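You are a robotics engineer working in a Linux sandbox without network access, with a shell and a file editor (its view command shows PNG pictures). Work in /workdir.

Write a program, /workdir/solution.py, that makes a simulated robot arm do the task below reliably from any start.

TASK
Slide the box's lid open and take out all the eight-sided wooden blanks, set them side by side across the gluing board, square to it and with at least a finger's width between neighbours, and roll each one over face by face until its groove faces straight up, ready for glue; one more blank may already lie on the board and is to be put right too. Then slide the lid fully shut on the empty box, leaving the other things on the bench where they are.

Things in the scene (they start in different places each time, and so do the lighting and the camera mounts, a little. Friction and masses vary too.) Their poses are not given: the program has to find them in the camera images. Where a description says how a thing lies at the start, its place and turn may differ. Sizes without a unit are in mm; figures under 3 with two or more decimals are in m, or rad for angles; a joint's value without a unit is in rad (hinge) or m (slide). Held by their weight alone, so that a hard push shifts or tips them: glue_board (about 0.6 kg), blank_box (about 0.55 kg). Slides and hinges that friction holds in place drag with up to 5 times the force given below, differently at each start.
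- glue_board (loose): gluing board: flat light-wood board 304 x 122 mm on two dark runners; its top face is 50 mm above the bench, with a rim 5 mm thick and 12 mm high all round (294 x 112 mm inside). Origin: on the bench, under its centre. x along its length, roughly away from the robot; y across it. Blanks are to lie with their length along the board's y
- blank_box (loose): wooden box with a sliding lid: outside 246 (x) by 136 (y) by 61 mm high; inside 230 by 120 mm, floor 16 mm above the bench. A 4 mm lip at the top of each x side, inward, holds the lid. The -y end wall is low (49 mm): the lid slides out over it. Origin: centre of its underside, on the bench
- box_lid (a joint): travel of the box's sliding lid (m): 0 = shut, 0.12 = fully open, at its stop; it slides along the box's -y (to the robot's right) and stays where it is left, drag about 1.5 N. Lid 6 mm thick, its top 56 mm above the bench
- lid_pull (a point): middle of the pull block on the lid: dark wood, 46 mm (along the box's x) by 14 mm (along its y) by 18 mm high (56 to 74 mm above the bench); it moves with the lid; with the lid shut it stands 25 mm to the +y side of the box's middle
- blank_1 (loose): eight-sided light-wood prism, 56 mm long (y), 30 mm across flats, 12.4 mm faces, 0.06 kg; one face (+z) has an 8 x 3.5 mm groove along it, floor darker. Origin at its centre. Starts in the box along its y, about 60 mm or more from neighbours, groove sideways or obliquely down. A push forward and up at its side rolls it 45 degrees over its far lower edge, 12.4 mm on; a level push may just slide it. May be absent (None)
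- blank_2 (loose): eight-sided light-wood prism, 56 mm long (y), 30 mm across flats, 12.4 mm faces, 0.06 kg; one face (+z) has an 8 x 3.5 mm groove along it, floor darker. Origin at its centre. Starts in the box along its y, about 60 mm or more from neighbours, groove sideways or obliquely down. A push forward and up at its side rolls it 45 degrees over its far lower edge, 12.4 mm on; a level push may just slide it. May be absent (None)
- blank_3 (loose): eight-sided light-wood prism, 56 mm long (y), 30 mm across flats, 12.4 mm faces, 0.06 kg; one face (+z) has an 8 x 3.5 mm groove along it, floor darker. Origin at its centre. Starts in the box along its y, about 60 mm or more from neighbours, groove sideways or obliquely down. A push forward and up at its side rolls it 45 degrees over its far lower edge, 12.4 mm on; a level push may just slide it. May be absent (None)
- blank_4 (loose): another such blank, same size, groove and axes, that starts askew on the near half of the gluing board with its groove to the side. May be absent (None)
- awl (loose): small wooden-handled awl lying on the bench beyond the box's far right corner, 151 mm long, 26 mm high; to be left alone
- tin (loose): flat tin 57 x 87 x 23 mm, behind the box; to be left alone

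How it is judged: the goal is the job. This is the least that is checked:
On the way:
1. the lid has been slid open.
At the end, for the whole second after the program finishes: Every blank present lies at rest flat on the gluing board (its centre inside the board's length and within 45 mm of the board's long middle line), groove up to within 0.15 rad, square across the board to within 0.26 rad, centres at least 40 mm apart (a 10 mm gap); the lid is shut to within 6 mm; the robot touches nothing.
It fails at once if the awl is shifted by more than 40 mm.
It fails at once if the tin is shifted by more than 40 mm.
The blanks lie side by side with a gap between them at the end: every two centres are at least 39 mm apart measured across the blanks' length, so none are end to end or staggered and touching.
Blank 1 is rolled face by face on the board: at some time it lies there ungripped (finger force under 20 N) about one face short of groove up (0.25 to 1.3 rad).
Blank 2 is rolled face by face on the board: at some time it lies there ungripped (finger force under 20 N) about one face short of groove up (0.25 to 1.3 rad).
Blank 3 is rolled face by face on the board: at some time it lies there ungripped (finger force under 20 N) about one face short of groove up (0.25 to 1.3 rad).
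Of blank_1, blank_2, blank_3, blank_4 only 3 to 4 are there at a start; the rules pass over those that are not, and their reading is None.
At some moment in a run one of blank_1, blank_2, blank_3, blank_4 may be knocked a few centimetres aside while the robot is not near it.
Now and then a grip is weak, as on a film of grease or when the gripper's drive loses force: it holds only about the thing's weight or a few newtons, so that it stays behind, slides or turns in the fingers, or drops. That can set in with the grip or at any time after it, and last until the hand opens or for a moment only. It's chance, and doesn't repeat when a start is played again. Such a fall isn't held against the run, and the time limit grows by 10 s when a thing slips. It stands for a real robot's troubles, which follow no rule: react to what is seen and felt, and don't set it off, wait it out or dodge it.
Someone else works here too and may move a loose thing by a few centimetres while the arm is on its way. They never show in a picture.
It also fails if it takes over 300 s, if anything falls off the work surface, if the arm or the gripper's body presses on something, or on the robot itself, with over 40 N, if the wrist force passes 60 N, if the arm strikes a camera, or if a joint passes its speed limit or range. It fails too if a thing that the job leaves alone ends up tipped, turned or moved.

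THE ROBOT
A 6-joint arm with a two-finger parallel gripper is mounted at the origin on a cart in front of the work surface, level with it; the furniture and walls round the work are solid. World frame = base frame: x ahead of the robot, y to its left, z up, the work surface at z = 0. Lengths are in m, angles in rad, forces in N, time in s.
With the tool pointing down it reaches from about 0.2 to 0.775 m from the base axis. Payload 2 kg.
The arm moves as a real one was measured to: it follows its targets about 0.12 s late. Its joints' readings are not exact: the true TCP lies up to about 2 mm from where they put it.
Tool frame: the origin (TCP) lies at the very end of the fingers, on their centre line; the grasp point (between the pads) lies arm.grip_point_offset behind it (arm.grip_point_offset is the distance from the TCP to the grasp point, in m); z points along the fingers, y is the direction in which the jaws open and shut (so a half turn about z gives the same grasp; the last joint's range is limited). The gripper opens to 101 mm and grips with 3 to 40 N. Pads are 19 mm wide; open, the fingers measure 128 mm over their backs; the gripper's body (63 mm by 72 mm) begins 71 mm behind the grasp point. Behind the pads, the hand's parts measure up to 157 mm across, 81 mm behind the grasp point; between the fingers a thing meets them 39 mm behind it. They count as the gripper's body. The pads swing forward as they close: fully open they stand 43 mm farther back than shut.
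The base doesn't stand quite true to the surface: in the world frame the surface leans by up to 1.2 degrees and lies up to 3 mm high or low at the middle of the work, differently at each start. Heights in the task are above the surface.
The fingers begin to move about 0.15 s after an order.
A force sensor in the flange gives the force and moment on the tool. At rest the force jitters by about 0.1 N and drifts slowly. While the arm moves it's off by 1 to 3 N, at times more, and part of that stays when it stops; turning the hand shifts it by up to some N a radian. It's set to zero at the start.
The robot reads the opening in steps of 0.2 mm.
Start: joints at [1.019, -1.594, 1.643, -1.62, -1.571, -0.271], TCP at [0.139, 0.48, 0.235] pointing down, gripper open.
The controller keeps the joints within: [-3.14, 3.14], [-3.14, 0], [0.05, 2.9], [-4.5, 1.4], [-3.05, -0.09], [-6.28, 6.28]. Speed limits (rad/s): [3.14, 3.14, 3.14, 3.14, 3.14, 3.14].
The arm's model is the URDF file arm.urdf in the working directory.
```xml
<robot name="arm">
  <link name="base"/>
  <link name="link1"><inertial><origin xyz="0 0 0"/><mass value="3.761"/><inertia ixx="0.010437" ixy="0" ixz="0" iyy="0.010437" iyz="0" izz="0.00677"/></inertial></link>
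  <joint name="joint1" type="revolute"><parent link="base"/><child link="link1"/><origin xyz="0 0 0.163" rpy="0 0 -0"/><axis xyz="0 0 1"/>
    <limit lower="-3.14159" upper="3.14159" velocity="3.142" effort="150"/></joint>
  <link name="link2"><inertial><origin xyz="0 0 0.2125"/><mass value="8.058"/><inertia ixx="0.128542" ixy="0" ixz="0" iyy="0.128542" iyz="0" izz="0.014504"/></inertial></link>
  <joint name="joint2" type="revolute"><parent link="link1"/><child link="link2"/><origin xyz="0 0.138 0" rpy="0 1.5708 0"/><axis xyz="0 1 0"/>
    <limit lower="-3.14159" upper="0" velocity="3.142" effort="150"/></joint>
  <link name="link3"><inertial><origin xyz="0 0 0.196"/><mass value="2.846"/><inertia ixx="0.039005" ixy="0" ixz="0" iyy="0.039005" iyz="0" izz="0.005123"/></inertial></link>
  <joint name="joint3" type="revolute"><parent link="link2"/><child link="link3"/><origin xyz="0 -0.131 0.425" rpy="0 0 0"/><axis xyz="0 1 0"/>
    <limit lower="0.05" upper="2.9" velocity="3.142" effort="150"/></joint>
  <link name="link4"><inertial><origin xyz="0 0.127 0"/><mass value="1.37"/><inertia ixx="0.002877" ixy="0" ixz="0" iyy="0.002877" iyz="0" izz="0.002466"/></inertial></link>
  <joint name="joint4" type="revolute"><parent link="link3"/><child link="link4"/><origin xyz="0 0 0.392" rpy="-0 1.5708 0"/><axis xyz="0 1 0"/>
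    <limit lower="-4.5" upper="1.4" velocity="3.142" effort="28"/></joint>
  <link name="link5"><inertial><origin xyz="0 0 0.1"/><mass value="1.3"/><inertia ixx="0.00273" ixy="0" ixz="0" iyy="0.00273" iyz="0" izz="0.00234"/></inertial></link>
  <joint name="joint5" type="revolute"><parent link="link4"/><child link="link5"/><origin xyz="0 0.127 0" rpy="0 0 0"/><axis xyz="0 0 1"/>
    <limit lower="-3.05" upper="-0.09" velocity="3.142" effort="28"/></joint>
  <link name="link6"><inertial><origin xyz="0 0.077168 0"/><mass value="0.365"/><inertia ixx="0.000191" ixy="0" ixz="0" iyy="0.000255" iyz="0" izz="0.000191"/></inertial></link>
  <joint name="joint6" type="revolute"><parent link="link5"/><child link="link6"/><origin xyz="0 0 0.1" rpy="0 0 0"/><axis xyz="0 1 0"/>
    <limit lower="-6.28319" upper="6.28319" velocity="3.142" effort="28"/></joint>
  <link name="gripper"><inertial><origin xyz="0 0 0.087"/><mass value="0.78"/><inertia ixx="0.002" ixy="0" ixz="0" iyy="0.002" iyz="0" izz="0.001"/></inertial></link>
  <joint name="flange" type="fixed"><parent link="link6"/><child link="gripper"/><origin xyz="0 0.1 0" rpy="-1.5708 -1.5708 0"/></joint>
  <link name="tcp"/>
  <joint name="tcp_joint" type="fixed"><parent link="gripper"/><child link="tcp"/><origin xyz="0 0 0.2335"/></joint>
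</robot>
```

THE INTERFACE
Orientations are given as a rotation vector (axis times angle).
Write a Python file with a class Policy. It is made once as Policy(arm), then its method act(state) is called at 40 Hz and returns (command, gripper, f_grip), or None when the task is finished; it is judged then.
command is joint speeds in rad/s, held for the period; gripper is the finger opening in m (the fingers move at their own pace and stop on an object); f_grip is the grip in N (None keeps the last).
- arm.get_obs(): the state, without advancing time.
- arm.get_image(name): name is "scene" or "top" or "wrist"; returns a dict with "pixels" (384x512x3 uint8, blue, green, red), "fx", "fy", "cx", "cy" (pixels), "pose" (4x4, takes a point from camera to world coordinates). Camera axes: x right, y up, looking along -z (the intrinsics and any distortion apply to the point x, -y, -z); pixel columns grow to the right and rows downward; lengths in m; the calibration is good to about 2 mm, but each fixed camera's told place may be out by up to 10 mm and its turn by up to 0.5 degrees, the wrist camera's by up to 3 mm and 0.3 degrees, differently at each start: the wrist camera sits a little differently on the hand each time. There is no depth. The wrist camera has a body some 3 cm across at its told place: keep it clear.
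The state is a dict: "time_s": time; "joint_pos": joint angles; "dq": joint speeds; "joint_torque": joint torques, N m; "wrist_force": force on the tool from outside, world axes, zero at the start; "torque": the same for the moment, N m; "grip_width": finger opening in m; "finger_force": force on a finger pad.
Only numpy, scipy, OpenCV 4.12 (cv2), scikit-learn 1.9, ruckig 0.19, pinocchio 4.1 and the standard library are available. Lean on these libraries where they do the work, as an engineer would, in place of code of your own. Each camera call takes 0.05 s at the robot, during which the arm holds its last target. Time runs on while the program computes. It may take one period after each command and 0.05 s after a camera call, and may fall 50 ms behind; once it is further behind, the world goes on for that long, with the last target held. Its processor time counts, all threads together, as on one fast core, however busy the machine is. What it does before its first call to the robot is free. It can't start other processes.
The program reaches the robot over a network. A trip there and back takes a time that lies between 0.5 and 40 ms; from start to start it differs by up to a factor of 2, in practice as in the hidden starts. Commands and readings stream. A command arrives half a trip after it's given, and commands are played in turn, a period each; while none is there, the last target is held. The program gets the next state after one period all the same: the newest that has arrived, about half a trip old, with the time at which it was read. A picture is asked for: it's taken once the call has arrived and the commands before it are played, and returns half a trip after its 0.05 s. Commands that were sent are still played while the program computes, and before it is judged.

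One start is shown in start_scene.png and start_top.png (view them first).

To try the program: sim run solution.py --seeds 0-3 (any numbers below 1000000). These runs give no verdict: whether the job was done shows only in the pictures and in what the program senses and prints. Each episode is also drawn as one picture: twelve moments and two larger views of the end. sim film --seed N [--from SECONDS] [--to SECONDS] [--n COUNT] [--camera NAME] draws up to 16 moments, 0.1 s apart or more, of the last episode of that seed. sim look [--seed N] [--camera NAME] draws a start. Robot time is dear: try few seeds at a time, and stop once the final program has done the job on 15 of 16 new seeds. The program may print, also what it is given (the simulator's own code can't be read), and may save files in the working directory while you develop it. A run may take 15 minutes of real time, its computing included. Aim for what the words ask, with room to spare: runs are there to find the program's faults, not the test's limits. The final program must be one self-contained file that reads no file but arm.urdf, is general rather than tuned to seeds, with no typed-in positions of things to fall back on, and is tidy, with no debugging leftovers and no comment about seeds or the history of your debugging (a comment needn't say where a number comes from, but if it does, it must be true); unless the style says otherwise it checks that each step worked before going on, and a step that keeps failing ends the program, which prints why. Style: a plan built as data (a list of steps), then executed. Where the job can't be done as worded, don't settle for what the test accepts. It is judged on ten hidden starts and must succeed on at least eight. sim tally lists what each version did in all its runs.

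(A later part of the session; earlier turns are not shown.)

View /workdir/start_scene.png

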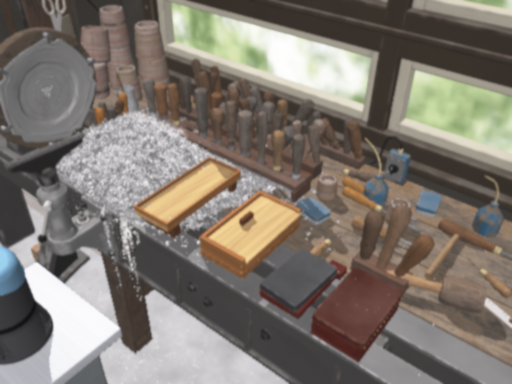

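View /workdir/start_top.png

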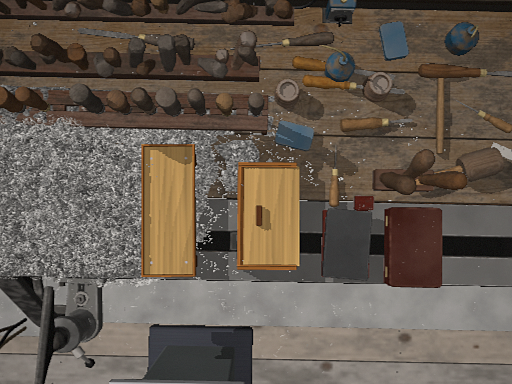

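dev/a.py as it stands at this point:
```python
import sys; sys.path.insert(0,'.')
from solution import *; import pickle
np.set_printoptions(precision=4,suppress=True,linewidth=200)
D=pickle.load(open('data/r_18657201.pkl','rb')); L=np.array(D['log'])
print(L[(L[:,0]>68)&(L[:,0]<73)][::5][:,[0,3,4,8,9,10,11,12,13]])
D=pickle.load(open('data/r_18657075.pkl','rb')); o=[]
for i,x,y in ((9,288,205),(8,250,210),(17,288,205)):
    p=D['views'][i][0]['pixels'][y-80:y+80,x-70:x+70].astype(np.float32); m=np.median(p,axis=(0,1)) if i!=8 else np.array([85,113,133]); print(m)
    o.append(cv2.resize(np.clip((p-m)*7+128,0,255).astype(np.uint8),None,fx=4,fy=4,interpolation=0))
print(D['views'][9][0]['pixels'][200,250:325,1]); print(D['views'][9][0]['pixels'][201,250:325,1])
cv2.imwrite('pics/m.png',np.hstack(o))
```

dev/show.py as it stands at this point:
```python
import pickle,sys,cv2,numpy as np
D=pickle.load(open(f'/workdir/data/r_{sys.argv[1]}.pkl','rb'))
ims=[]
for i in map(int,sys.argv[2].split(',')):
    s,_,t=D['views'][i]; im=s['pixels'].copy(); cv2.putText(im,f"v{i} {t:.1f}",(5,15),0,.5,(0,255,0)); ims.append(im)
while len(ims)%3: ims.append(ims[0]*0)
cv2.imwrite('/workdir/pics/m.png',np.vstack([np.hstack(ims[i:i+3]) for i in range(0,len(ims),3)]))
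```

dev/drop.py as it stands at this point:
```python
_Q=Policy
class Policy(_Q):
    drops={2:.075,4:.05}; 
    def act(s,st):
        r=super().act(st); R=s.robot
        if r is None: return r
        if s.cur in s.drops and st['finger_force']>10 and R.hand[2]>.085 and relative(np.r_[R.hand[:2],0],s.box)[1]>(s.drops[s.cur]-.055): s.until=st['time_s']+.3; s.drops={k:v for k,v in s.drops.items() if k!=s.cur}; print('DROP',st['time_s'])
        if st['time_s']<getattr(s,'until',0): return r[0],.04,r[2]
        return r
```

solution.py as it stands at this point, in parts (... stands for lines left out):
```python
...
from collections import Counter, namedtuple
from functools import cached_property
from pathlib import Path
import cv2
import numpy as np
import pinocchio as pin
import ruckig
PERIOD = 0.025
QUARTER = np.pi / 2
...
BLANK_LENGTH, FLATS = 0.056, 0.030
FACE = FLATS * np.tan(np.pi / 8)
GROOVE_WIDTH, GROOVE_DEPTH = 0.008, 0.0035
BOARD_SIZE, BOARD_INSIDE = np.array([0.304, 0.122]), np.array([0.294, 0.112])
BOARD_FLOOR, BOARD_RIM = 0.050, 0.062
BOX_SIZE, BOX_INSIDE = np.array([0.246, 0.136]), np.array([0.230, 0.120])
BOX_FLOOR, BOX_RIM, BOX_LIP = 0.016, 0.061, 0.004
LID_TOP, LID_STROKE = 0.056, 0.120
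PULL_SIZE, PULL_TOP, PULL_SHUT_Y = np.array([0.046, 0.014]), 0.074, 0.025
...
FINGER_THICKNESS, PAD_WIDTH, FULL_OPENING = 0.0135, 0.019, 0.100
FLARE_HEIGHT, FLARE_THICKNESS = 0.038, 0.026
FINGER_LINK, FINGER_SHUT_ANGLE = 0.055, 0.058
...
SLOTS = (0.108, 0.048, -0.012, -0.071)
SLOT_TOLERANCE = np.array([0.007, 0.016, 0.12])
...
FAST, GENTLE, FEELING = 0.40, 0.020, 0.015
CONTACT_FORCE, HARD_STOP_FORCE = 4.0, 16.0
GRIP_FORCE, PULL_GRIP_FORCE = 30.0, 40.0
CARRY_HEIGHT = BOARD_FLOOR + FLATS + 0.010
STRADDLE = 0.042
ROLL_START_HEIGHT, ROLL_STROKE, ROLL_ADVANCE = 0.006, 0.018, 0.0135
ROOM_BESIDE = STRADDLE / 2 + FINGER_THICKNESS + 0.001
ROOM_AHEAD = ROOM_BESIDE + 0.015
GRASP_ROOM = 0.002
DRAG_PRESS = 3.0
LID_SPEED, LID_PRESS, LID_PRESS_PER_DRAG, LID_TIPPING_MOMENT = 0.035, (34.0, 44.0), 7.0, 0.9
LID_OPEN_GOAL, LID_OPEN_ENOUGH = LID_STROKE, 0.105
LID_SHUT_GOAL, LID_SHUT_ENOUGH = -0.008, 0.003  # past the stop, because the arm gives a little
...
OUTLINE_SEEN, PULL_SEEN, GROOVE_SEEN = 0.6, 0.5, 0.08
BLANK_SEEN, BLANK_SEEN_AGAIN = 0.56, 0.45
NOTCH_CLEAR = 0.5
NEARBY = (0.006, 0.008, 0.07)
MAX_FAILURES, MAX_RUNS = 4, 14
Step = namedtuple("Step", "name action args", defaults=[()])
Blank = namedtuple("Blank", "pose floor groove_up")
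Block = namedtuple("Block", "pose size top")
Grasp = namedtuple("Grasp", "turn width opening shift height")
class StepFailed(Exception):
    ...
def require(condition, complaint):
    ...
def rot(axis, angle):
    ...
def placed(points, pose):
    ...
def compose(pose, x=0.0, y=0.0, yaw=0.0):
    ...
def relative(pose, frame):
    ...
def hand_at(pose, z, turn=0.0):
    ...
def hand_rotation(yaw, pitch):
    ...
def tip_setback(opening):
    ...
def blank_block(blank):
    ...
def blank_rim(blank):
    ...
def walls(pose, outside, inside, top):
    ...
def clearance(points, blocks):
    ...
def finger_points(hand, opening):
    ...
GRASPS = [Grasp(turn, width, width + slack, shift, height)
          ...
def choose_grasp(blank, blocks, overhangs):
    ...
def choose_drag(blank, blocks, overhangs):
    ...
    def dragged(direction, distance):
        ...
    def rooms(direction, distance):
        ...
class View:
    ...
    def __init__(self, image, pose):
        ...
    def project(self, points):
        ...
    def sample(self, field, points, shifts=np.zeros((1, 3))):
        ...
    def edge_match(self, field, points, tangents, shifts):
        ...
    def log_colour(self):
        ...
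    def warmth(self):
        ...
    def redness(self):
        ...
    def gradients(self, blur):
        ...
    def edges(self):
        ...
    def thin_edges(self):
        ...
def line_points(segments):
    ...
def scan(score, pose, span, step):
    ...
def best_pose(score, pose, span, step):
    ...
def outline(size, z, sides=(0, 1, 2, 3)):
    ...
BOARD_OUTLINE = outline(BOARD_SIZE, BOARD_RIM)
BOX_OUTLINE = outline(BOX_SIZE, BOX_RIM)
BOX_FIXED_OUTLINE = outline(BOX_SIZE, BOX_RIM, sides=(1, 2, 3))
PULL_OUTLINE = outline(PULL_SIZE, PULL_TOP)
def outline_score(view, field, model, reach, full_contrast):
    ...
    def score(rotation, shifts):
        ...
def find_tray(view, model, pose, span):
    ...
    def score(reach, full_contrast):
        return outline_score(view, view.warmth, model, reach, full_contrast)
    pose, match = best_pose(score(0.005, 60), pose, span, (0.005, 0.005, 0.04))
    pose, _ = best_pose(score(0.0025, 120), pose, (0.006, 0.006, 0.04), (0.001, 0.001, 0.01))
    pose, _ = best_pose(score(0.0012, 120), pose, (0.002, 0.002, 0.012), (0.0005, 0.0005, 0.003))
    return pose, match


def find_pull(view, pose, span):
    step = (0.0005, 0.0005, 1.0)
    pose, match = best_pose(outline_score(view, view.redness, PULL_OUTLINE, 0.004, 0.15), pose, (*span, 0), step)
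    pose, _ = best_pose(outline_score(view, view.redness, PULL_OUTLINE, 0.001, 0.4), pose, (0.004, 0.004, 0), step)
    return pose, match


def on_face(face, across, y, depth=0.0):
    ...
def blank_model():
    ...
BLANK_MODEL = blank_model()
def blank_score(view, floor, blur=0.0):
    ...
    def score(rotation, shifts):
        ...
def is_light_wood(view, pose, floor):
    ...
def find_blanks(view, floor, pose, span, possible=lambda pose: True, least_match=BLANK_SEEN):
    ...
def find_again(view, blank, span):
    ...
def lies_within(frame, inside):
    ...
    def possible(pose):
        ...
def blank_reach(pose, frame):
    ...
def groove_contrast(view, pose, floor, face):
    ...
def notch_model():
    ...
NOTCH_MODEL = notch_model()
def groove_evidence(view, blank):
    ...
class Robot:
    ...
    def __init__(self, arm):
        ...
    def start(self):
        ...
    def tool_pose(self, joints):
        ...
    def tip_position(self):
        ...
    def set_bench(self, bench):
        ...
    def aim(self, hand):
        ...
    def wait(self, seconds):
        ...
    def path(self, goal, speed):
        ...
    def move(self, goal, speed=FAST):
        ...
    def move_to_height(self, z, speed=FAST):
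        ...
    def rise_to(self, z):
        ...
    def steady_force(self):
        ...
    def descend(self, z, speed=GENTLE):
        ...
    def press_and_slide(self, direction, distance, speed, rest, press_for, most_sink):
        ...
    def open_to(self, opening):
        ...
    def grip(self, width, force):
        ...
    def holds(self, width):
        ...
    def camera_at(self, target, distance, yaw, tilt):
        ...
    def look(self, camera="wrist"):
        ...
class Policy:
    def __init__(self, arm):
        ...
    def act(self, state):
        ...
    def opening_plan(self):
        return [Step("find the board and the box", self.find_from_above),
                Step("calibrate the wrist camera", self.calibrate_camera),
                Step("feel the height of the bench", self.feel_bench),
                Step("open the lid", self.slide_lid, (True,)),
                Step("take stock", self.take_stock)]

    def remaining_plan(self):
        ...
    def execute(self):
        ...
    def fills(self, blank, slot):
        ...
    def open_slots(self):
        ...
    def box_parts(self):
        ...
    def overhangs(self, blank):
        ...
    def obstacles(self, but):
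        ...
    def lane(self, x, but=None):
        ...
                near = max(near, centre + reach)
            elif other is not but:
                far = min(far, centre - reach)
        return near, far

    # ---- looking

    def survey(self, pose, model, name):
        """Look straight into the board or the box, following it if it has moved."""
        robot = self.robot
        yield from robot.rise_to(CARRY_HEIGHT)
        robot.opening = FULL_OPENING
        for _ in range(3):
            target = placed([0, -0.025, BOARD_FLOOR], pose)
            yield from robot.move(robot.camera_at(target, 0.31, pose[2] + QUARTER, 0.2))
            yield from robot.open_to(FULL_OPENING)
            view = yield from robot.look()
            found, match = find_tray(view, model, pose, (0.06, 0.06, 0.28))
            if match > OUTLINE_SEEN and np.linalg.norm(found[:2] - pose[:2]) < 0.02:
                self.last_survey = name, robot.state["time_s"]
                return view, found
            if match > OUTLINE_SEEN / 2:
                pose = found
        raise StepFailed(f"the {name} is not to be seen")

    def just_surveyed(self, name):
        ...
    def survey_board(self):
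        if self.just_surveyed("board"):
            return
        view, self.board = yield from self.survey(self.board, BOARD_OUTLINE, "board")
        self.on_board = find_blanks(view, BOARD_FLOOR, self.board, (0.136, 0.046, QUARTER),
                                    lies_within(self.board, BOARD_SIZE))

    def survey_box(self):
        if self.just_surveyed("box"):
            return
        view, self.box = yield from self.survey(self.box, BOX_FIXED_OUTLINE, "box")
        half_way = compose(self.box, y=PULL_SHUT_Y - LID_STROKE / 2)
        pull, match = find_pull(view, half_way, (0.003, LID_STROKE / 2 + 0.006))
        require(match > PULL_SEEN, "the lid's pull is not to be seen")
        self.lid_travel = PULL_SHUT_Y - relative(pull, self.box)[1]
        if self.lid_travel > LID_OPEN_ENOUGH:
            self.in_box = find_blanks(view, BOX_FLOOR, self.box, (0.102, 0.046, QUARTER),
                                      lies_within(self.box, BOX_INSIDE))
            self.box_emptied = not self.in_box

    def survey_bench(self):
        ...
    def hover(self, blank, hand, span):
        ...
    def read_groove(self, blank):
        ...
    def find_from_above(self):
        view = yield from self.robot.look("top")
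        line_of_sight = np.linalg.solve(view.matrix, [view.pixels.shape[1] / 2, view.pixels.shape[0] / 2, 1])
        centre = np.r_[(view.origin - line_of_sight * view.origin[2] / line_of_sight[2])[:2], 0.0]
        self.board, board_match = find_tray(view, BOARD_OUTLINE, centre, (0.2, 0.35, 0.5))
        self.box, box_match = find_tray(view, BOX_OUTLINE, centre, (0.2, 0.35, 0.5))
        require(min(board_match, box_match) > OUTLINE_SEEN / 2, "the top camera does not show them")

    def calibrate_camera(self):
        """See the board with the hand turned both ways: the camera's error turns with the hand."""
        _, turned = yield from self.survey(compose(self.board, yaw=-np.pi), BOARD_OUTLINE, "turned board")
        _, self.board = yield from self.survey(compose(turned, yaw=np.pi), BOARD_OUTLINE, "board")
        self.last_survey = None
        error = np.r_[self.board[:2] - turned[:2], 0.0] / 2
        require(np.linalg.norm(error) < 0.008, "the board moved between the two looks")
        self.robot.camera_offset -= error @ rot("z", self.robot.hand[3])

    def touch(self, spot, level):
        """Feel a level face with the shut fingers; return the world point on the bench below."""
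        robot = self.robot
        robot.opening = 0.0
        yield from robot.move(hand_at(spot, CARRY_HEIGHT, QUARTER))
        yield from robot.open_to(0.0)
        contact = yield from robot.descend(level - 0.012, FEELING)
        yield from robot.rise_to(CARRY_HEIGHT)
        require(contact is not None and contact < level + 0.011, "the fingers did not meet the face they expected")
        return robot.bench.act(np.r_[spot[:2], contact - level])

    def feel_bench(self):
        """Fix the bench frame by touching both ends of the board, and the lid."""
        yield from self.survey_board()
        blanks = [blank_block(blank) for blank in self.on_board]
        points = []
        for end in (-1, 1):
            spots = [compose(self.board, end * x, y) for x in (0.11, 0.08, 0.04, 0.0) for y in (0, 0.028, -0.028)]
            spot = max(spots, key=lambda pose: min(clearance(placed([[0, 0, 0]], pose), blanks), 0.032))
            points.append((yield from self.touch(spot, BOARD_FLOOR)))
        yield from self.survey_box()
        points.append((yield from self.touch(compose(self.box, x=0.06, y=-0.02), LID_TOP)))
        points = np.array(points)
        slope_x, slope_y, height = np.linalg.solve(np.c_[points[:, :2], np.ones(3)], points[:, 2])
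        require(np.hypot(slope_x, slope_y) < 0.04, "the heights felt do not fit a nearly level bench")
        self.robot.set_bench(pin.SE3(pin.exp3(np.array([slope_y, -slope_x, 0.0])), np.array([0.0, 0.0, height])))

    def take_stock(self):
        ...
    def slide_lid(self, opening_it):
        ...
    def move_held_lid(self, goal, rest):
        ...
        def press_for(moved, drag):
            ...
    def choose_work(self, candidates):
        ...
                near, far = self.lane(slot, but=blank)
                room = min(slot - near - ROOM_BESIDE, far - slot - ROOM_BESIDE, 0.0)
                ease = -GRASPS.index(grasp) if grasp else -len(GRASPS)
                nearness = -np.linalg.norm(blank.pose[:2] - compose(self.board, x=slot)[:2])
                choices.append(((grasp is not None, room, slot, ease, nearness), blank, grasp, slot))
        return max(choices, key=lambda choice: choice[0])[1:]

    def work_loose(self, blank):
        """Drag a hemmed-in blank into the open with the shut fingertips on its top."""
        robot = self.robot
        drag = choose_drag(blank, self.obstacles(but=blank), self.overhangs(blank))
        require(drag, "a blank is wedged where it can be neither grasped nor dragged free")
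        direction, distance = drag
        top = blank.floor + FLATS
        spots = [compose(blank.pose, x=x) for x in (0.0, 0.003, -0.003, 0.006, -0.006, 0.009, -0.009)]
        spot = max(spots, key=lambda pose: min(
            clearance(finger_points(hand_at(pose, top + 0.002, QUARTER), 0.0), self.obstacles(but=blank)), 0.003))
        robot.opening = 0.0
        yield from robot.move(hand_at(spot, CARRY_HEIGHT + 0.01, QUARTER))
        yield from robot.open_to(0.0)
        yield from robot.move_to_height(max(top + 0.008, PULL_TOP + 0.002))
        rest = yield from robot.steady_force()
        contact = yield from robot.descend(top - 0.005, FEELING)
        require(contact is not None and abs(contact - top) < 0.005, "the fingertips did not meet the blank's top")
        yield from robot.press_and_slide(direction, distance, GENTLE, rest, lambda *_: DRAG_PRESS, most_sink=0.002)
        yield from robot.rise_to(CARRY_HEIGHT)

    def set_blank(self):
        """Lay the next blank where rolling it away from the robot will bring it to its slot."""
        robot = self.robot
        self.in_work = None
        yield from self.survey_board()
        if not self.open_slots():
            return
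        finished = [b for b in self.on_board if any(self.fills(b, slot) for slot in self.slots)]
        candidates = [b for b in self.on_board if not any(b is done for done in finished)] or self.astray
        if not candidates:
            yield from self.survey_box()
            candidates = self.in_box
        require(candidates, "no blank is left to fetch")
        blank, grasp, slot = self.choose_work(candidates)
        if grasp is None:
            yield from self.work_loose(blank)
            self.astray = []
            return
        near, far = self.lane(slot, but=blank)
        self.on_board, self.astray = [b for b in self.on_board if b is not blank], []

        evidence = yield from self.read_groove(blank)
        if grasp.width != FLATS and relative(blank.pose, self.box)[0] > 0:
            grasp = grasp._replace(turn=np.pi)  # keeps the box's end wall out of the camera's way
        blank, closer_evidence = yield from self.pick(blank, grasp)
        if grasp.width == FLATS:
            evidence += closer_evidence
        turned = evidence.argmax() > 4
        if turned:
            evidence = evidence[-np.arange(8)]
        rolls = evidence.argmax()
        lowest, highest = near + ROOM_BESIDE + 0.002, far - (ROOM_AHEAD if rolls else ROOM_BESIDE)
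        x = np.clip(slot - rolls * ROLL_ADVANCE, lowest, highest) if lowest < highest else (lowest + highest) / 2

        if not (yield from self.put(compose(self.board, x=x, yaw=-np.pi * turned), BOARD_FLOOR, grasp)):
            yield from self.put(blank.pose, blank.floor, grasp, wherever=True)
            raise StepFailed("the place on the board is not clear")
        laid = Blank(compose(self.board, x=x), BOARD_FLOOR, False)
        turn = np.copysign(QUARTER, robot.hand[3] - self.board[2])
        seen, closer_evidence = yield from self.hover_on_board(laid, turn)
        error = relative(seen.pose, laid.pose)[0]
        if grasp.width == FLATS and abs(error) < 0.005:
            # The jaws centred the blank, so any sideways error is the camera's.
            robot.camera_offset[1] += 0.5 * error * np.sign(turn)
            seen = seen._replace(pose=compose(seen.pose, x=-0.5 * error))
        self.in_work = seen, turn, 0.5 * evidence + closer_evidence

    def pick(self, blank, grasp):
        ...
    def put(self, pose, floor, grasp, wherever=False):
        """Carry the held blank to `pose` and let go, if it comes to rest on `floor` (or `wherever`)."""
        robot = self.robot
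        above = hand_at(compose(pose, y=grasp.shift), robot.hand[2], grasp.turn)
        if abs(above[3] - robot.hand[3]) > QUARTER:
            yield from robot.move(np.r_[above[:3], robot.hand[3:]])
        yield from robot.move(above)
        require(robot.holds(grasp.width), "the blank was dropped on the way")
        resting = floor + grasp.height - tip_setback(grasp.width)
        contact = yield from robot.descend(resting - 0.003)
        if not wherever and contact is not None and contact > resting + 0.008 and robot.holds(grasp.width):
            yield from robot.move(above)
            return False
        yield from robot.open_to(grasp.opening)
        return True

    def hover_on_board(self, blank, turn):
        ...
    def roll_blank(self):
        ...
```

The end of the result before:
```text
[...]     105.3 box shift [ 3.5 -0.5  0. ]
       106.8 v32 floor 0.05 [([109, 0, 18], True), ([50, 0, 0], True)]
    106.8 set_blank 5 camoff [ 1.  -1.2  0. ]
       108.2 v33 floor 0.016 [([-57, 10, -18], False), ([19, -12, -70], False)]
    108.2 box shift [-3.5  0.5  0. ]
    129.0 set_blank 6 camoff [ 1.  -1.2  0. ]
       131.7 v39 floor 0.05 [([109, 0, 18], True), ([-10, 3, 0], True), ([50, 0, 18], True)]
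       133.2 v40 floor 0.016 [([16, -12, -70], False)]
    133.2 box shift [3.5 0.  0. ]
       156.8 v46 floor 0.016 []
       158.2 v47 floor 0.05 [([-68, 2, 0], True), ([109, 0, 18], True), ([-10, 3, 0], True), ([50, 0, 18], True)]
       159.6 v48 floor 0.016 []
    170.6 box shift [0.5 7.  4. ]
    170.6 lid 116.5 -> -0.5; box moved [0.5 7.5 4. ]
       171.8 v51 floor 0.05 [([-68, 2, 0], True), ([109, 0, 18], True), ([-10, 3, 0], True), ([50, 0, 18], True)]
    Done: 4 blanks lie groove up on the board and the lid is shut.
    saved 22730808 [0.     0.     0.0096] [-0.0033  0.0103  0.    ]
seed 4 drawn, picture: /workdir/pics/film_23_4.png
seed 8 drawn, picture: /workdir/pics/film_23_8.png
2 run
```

```bash
cd /workdir; cat > dev/a.py <<'E'
import sys; sys.path.insert(0,'.')
from solution import *; import pickle
D=pickle.load(open('data/r_22730808.pkl','rb')); B={b[0]:b[2] for b in D['blanks']}; o=[]
for i in (28,31):
    im,P,t=D['views'][i]; V=View(im,P); X=B[i]; print(X)
    for I in (im['pixels'],cv2.cvtColor(np.clip(V.warmth*2,0,255).astype(np.uint8),8)):
        I=cv2.resize(I,None,fx=2,fy=2)
        for u in V.project(placed(BOX_FIXED_OUTLINE[0],X)): cv2.circle(I,tuple(np.round(u*2+.5).astype(int)),2,(0,255,0),-1)
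        o.append(I[80:560,120:940])
cv2.imwrite('pics/m.png',np.vstack([np.hstack(o[:2]),np.hstack(o[2:])]))
E
python3 dev/a.py
```

View /workdir/pics/m.png

```text
[ 0.53889719 -0.17876395  0.006     ]
[ 0.54240013 -0.17924295  0.006     ]
```

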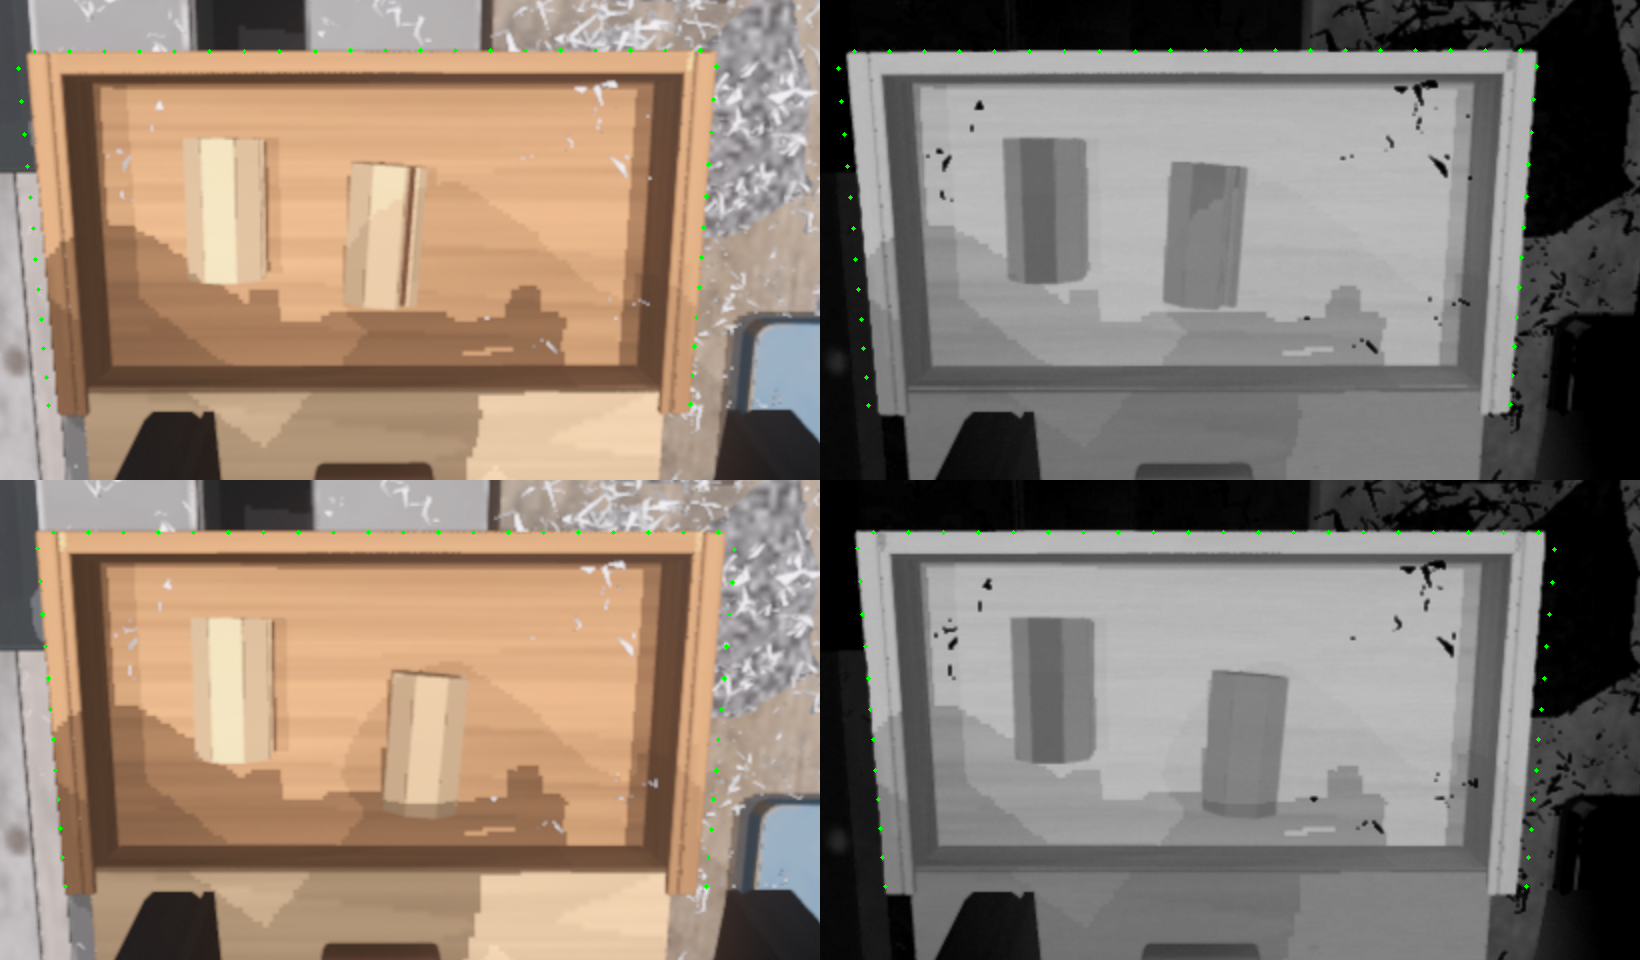

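```bash
cd /workdir; python3 - <<'E'
s=open('solution.py').read()
def rep(a,b):
    global s
    assert s.count(a)==1,(a,s.count(a)); s=s.replace(a,b)
def between(a,b,new):
    global s
    i=s.index(a); j=s.index(b,i); s=s[:i]+new+s[j:]
rep('''def find_pull(''','''def measure_board(view, pose):
    """Where the board seems to stand, as (x, y, z); its size in the picture gives z."""
    points, normals = BOARD_OUTLINE
    fits = []
    for z in np.arange(-0.009, 0.0095, 0.001):
        score = outline_score(view, view.warmth, (points + [0, 0, z], normals), 0.0012, 120)
        found, match = best_pose(score, pose, (0.004, 0.003, 0.006), (0.0005, 0.0005, 0.003))
        fits.append((match, *found[:2], z))
    return np.array(max(fits)[1:])


def find_pull(''')
between("    def calibrate_camera","    def touch(",'''    def calibrate_camera(self):
        """See the board with the hand turned both ways: the camera's level error turns with the hand."""
        places = []
        for turn in (-np.pi, np.pi):
            view, self.board = yield from self.survey(compose(self.board, yaw=turn), BOARD_OUTLINE, "board")
            places.append(measure_board(view, self.board))
        error = (places[1] - [1, 1, -1] * places[0]) / 2
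        require(np.linalg.norm(error[:2]) < 0.008, "the board moved between the two looks")
        self.robot.camera_offset -= error @ rot("z", self.robot.hand[3])

''')
rep('''                Step("calibrate the wrist camera", self.calibrate_camera),
''','')
rep('''                Step("open the lid", self.slide_lid, (True,)),
                Step("take''','''                Step("calibrate the wrist camera", self.calibrate_camera),
                Step("open the lid", self.slide_lid, (True,)),
                Step("take''')
rep('''    def survey(self, pose, model, name):
        """Look straight into the board or the box, following it if it has moved."""
''','''    def survey(self, pose, model, name):
        """Look straight into the board or the box, following it if it has moved."""
''')
# keep self.board's yaw intact if a look fails half way
rep('''        places = []
        for turn in (-np.pi, np.pi):
            view, self.board = yield from self.survey(compose(self.board, yaw=turn), BOARD_OUTLINE, "board")
            places.append(measure_board(view, self.board))
''','''        places = []
        for turn in (-np.pi, 0.0):
            view, board = yield from self.survey(compose(self.board, yaw=turn), BOARD_OUTLINE, "board")
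            places.append(measure_board(view, board))
        self.board = board
''')
between('''        """Fix the bench frame by''','''        points = np.array(points)
        slope_x''','''        """Fix the bench frame by touching the lid and both ends of the board."""
        yield from self.survey_box()
        points = [(yield from self.touch(compose(self.box, x=0.06, y=-0.02), LID_TOP))]
        yield from self.survey_board()
        blanks = [blank_block(blank) for blank in self.on_board]
        for end in (-1, 1):
            spots = [compose(self.board, end * x, y) for x in (0.11, 0.08, 0.04, 0.0) for y in (0, 0.028, -0.028)]
            spot = max(spots, key=lambda pose: min(clearance(placed([[0, 0, 0]], pose), blanks), 0.032))
            points.append((yield from self.touch(spot, BOARD_FLOOR)))
''')
rep('''    def work_loose(self, blank):
        """Drag a hemmed-in blank into the open with the shut fingertips on its top."""
        robot = self.robot
        drag = choose_drag(blank, self.obstacles(but=blank), self.overhangs(blank))
        require(drag, "a blank is wedged where it can be neither grasped nor dragged free")
        direction, distance = drag
''','''    def work_loose(self, candidates):
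        """Drag one of these hemmed-in blanks into the open with the shut fingertips on its top."""
        robot = self.robot
        drags = [(choose_drag(blank, self.obstacles(but=blank), self.overhangs(blank)), blank) for blank in candidates]
        drags = [(*drag, blank) for drag, blank in drags if drag]
        require(drags, "a blank is wedged where it can be neither grasped nor dragged free")
        direction, distance, blank = min(drags, key=lambda drag: drag[1])
''')
rep("yield from self.work_loose(blank)","yield from self.work_loose(candidates)")
rep('''        if abs(above[3] - robot.hand[3]) > QUARTER:
            yield from robot.move(np.r_[above[:3], robot.hand[3:]])
        yield from robot.move(above)
        require(robot.holds(grasp.width), "the blank was dropped on the way")
''','''        # A large turn waits until the blank is over its place, to cross the bench quickly.
        on_the_way = [np.r_[above[:3], robot.hand[3:]]] if abs(above[3] - robot.hand[3]) > QUARTER else []
        for hand in on_the_way + [above]:
            yield from robot.move(hand)
            require(robot.holds(grasp.width), "the blank was dropped on the way")
''')
open('solution.py','w').write(s)
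h=open('dev/hook.py').read()
i=h.index("    def work_loose"); j=h.index("    def survey_box")
h=h[:i]+"    def work_loose(s,c):\n        print(f'{_t():.1f} work_loose',[np.round(relative(b.pose,s.box)*1000) for b in c]); yield from super().work_loose(c)\n"+h[j:]
open('dev/hook.py','w').write(h)
E
sed -i 's/drops={2:.075,4:.05}/drops={2:.105,4:.13}/' dev/drop.py
cat solution.py dev/hook.py dev/drop.py > devdrop.py; sim run devdrop.py --seeds 8,4 > out.txt; cut -c1-170 out.txt | grep -v " ev "
```

```text
seed 8: ran (168.37 s, 4.76 s of it while the program computed)
  peaks (forces smoothed over 0.04 s; joint_speed as a share of its limit): {'wrist_N': 39.65, 'joint_speed': 0.76}; upsets: ['blank_4 knocked at 18.0 s']
  printed:
       8.7 v2 floor 0.05 [([-91, -4, -473], False)]
    24.1 box shift [1. 2. 0.]
       34.5 v7 floor 0.016 [([-2, 7, -35], False), ([-61, -6, -35], False)]
    34.5 lid 2.0 -> 119.0; box moved [ 1.5  1.5 -3. ]
       36.1 v8 floor 0.05 [([-85, 19, -420], False)]
    36.1 set_blank 1 camoff [ 2.3 -1.2  0.5]
    53.9 set_blank 2 camoff [ 2.3 -1.5  0.5]
       55.1 v14 floor 0.05 [([109, 1, 0], True)]
       56.7 v15 floor 0.016 [([-2, 8, -35], False), ([-60, -6, -35], False)]
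    DROP 63.35
    64 s: 'set a blank on the board' failed: the blank was dropped on the way.
       65.2 v18 floor 0.016 [([-61, -6, -52], False)]
       66.7 v19 floor 0.05 [([110, 0, 18], True)]
       67.9 v20 floor 0.0 [([19, -5, 455], False)]
    67.9 set_blank 3 camoff [ 2.3 -1.5  0.5]
       69.4 v21 floor 0.05 [([110, 0, 18], True)]
    86.7 set_blank 4 camoff [ 2.3 -1.5  0.5]
       89.4 v26 floor 0.05 [([21, -2, 18], False), ([110, 0, 0], True)]
    DROP 94.3667
    97 s: 'set a blank on the board' failed: the blank was dropped on the way.
       99.2 v29 floor 0.016 [([-61, -6, -35], False)]
       100.5 v30 floor 0.05 [([21, -4, 18], False), ([110, 0, 18], True)]
    100.5 set_blank 5 camoff [ 2.3 -1.5  0.5]
    123.6 set_blank 6 camoff [ 2.3 -1.5  0.5]
       126.2 v37 floor 0.05 [([49, -1, 0], True), ([110, 0, 18], True)]
       127.7 v38 floor 0.016 [([-61, -7, -52], False)]
       151.0 v44 floor 0.016 []
       152.4 v45 floor 0.05 [([49, -1, 0], True), ([110, 0, 18], True), ([-11, -1, 0], True)]
       153.9 v46 floor 0.016 []
    165.5 box shift [0.5 8.  3. ]
    165.5 lid 118.5 -> -0.5; box moved [0.5 8.5 3. ]
       166.8 v49 floor 0.05 [([49, -1, 0], True), ([110, 0, 18], True), ([-11, -1, 0], True)]
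    Done: 3 blanks lie groove up on the board and the lid is shut.
    saved 23352029 [0.     0.     0.0034] [-0.0012  0.0048 -0.    ]
seed 4: ran (152.62 s, 7.92 s of it while the program computed)
  peaks (forces smoothed over 0.04 s; joint_speed as a share of its limit): {'wrist_N': 39.66, 'joint_speed': 0.75}
  printed:
    3.2 box shift [ 7.5 11.  10. ]
       8.5 v2 floor 0.05 [([-52, 6, 0], False)]
       33.6 v7 floor 0.016 [([-59, 10, -35], False), ([2, 11, 18], False), ([62, -8, 53], False)]
    33.6 lid 17.0 -> 119.0; box moved [ 1.5 -0.   2. ]
       35.1 v8 floor 0.05 [([-53, 5, 0], False)]
    35.1 set_blank 1 camoff [ 0.7 -1.   3. ]
    52.8 set_blank 2 camoff [ 0.7 -1.   3. ]
       54.0 v14 floor 0.05 [([110, 1, 18], True)]
       55.6 v15 floor 0.016 [([2, 11, 35], False), ([-60, 10, -17], False), ([63, -8, 87], False)]
    DROP 62.4167
    65 s: 'set a blank on the board' failed: the blank was dropped on the way.
       67.4 v18 floor 0.016 [([-60, 10, -17], False), ([62, -7, 70], False)]
       68.9 v19 floor 0.05 [([110, 1, 18], True)]
       70.1 v20 floor 0.0 []
    70.1 set_blank 3 camoff [ 0.7 -1.   3. ]
       71.5 v21 floor 0.05 [([110, 1, 18], True)]
       72.9 v22 floor 0.016 [([-59, 9, -18], False), ([62, -8, 70], False)]
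    93.6 set_blank 4 camoff [ 0.7 -1.   3. ]
       96.2 v28 floor 0.05 [([110, 1, 0], True), ([50, -2, 18], True)]
       97.7 v29 floor 0.016 [([62, -7, 70], False)]
    DROP 103.9333
    104 s: 'set a blank on the board' failed: the blank was dropped on the way.
       105.6 v32 floor 0.016 []
       107.0 v33 floor 0.05 [([-28, -22, -35], False), ([110, 1, 18], True), ([49, -2, -17], True)]
       108.1 v34 floor 0.0 []
    108.1 set_blank 5 camoff [ 0.7 -1.   3. ]
       109.9 v35 floor 0.05 [([-28, -22, -35], False), ([110, 1, 18], True), ([50, -2, 18], True)]
       132.4 v42 floor 0.016 []
       133.8 v43 floor 0.05 [([-10, 1, 0], True), ([110, 1, 18], True), ([49, -2, -17], True)]
       135.0 v44 floor 0.0 []
       136.8 v45 floor 0.016 []
    148.2 box shift [-0.   7.5  3. ]
    148.2 lid 118.5 -> -0.5; box moved [-0.  8.  3.]
       149.4 v48 floor 0.05 [([-10, 1, 0], True), ([110, 1, 18], True), ([49, -2, -17], True)]
       150.6 v49 floor 0.0 []
    Not done, 1 blank(s) seen earlier could not be found again: 3 blanks lie groove up on the board and the lid is shut.
    saved 23352147 [0.     0.     0.0095] [-0.0034  0.0102  0.    ]
seed 4 drawn, picture: /workdir/pics/film_25_4.png
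seed 8 drawn, picture: /workdir/pics/film_25_8.png
2 run
```

```bash
cd /workdir; python3 dev/show.py 23352147 18,19,20,34,44,49; sed -n '/^seed 8/,/saved/p' out.txt | grep -E " v2[0-9] "
```

View /workdir/pics/m.png

```text
       67.9 v20 floor 0.0 [([19, -5, 455], False)]
       69.4 v21 floor 0.05 [([110, 0, 18], True)]
       70.5 v22 ev k=2 [-2.  -2.   1.  -0.2  0.2  0.8  0.9 -2. ]  [ 22. 100. 478.]
       72.9 v23 ev k=2 [-2.  -2.   0.2 -0.4  0.  -0.   0.1 -2. ]  [ 20. 104. 495.]
       75.2 v24 ev k=4 [-2.  -2.  -0.4  0.5  0.5  0.4  0.5 -2. ]  [ 22. 100. 460.]
       86.7 v25 ev k=5 [-2.  -2.  -0.1  0.  -0.2  1.   0.2 -2. ]  [21. -0. 35.]
       89.4 v26 floor 0.05 [([21, -2, 18], False), ([110, 0, 0], True)]
       90.5 v27 ev k=5 [-2.  -2.  -0.   0.1 -0.1  1.3  0.2 -2. ]  [21. -0. 35.]
       91.4 v28 ev k=5 [-2.  -2.  -0.   0.5 -0.   0.5 -0.1 -2. ]  [21. -2. 35.]
       99.2 v29 floor 0.016 [([-61, -6, -35], False)]
```

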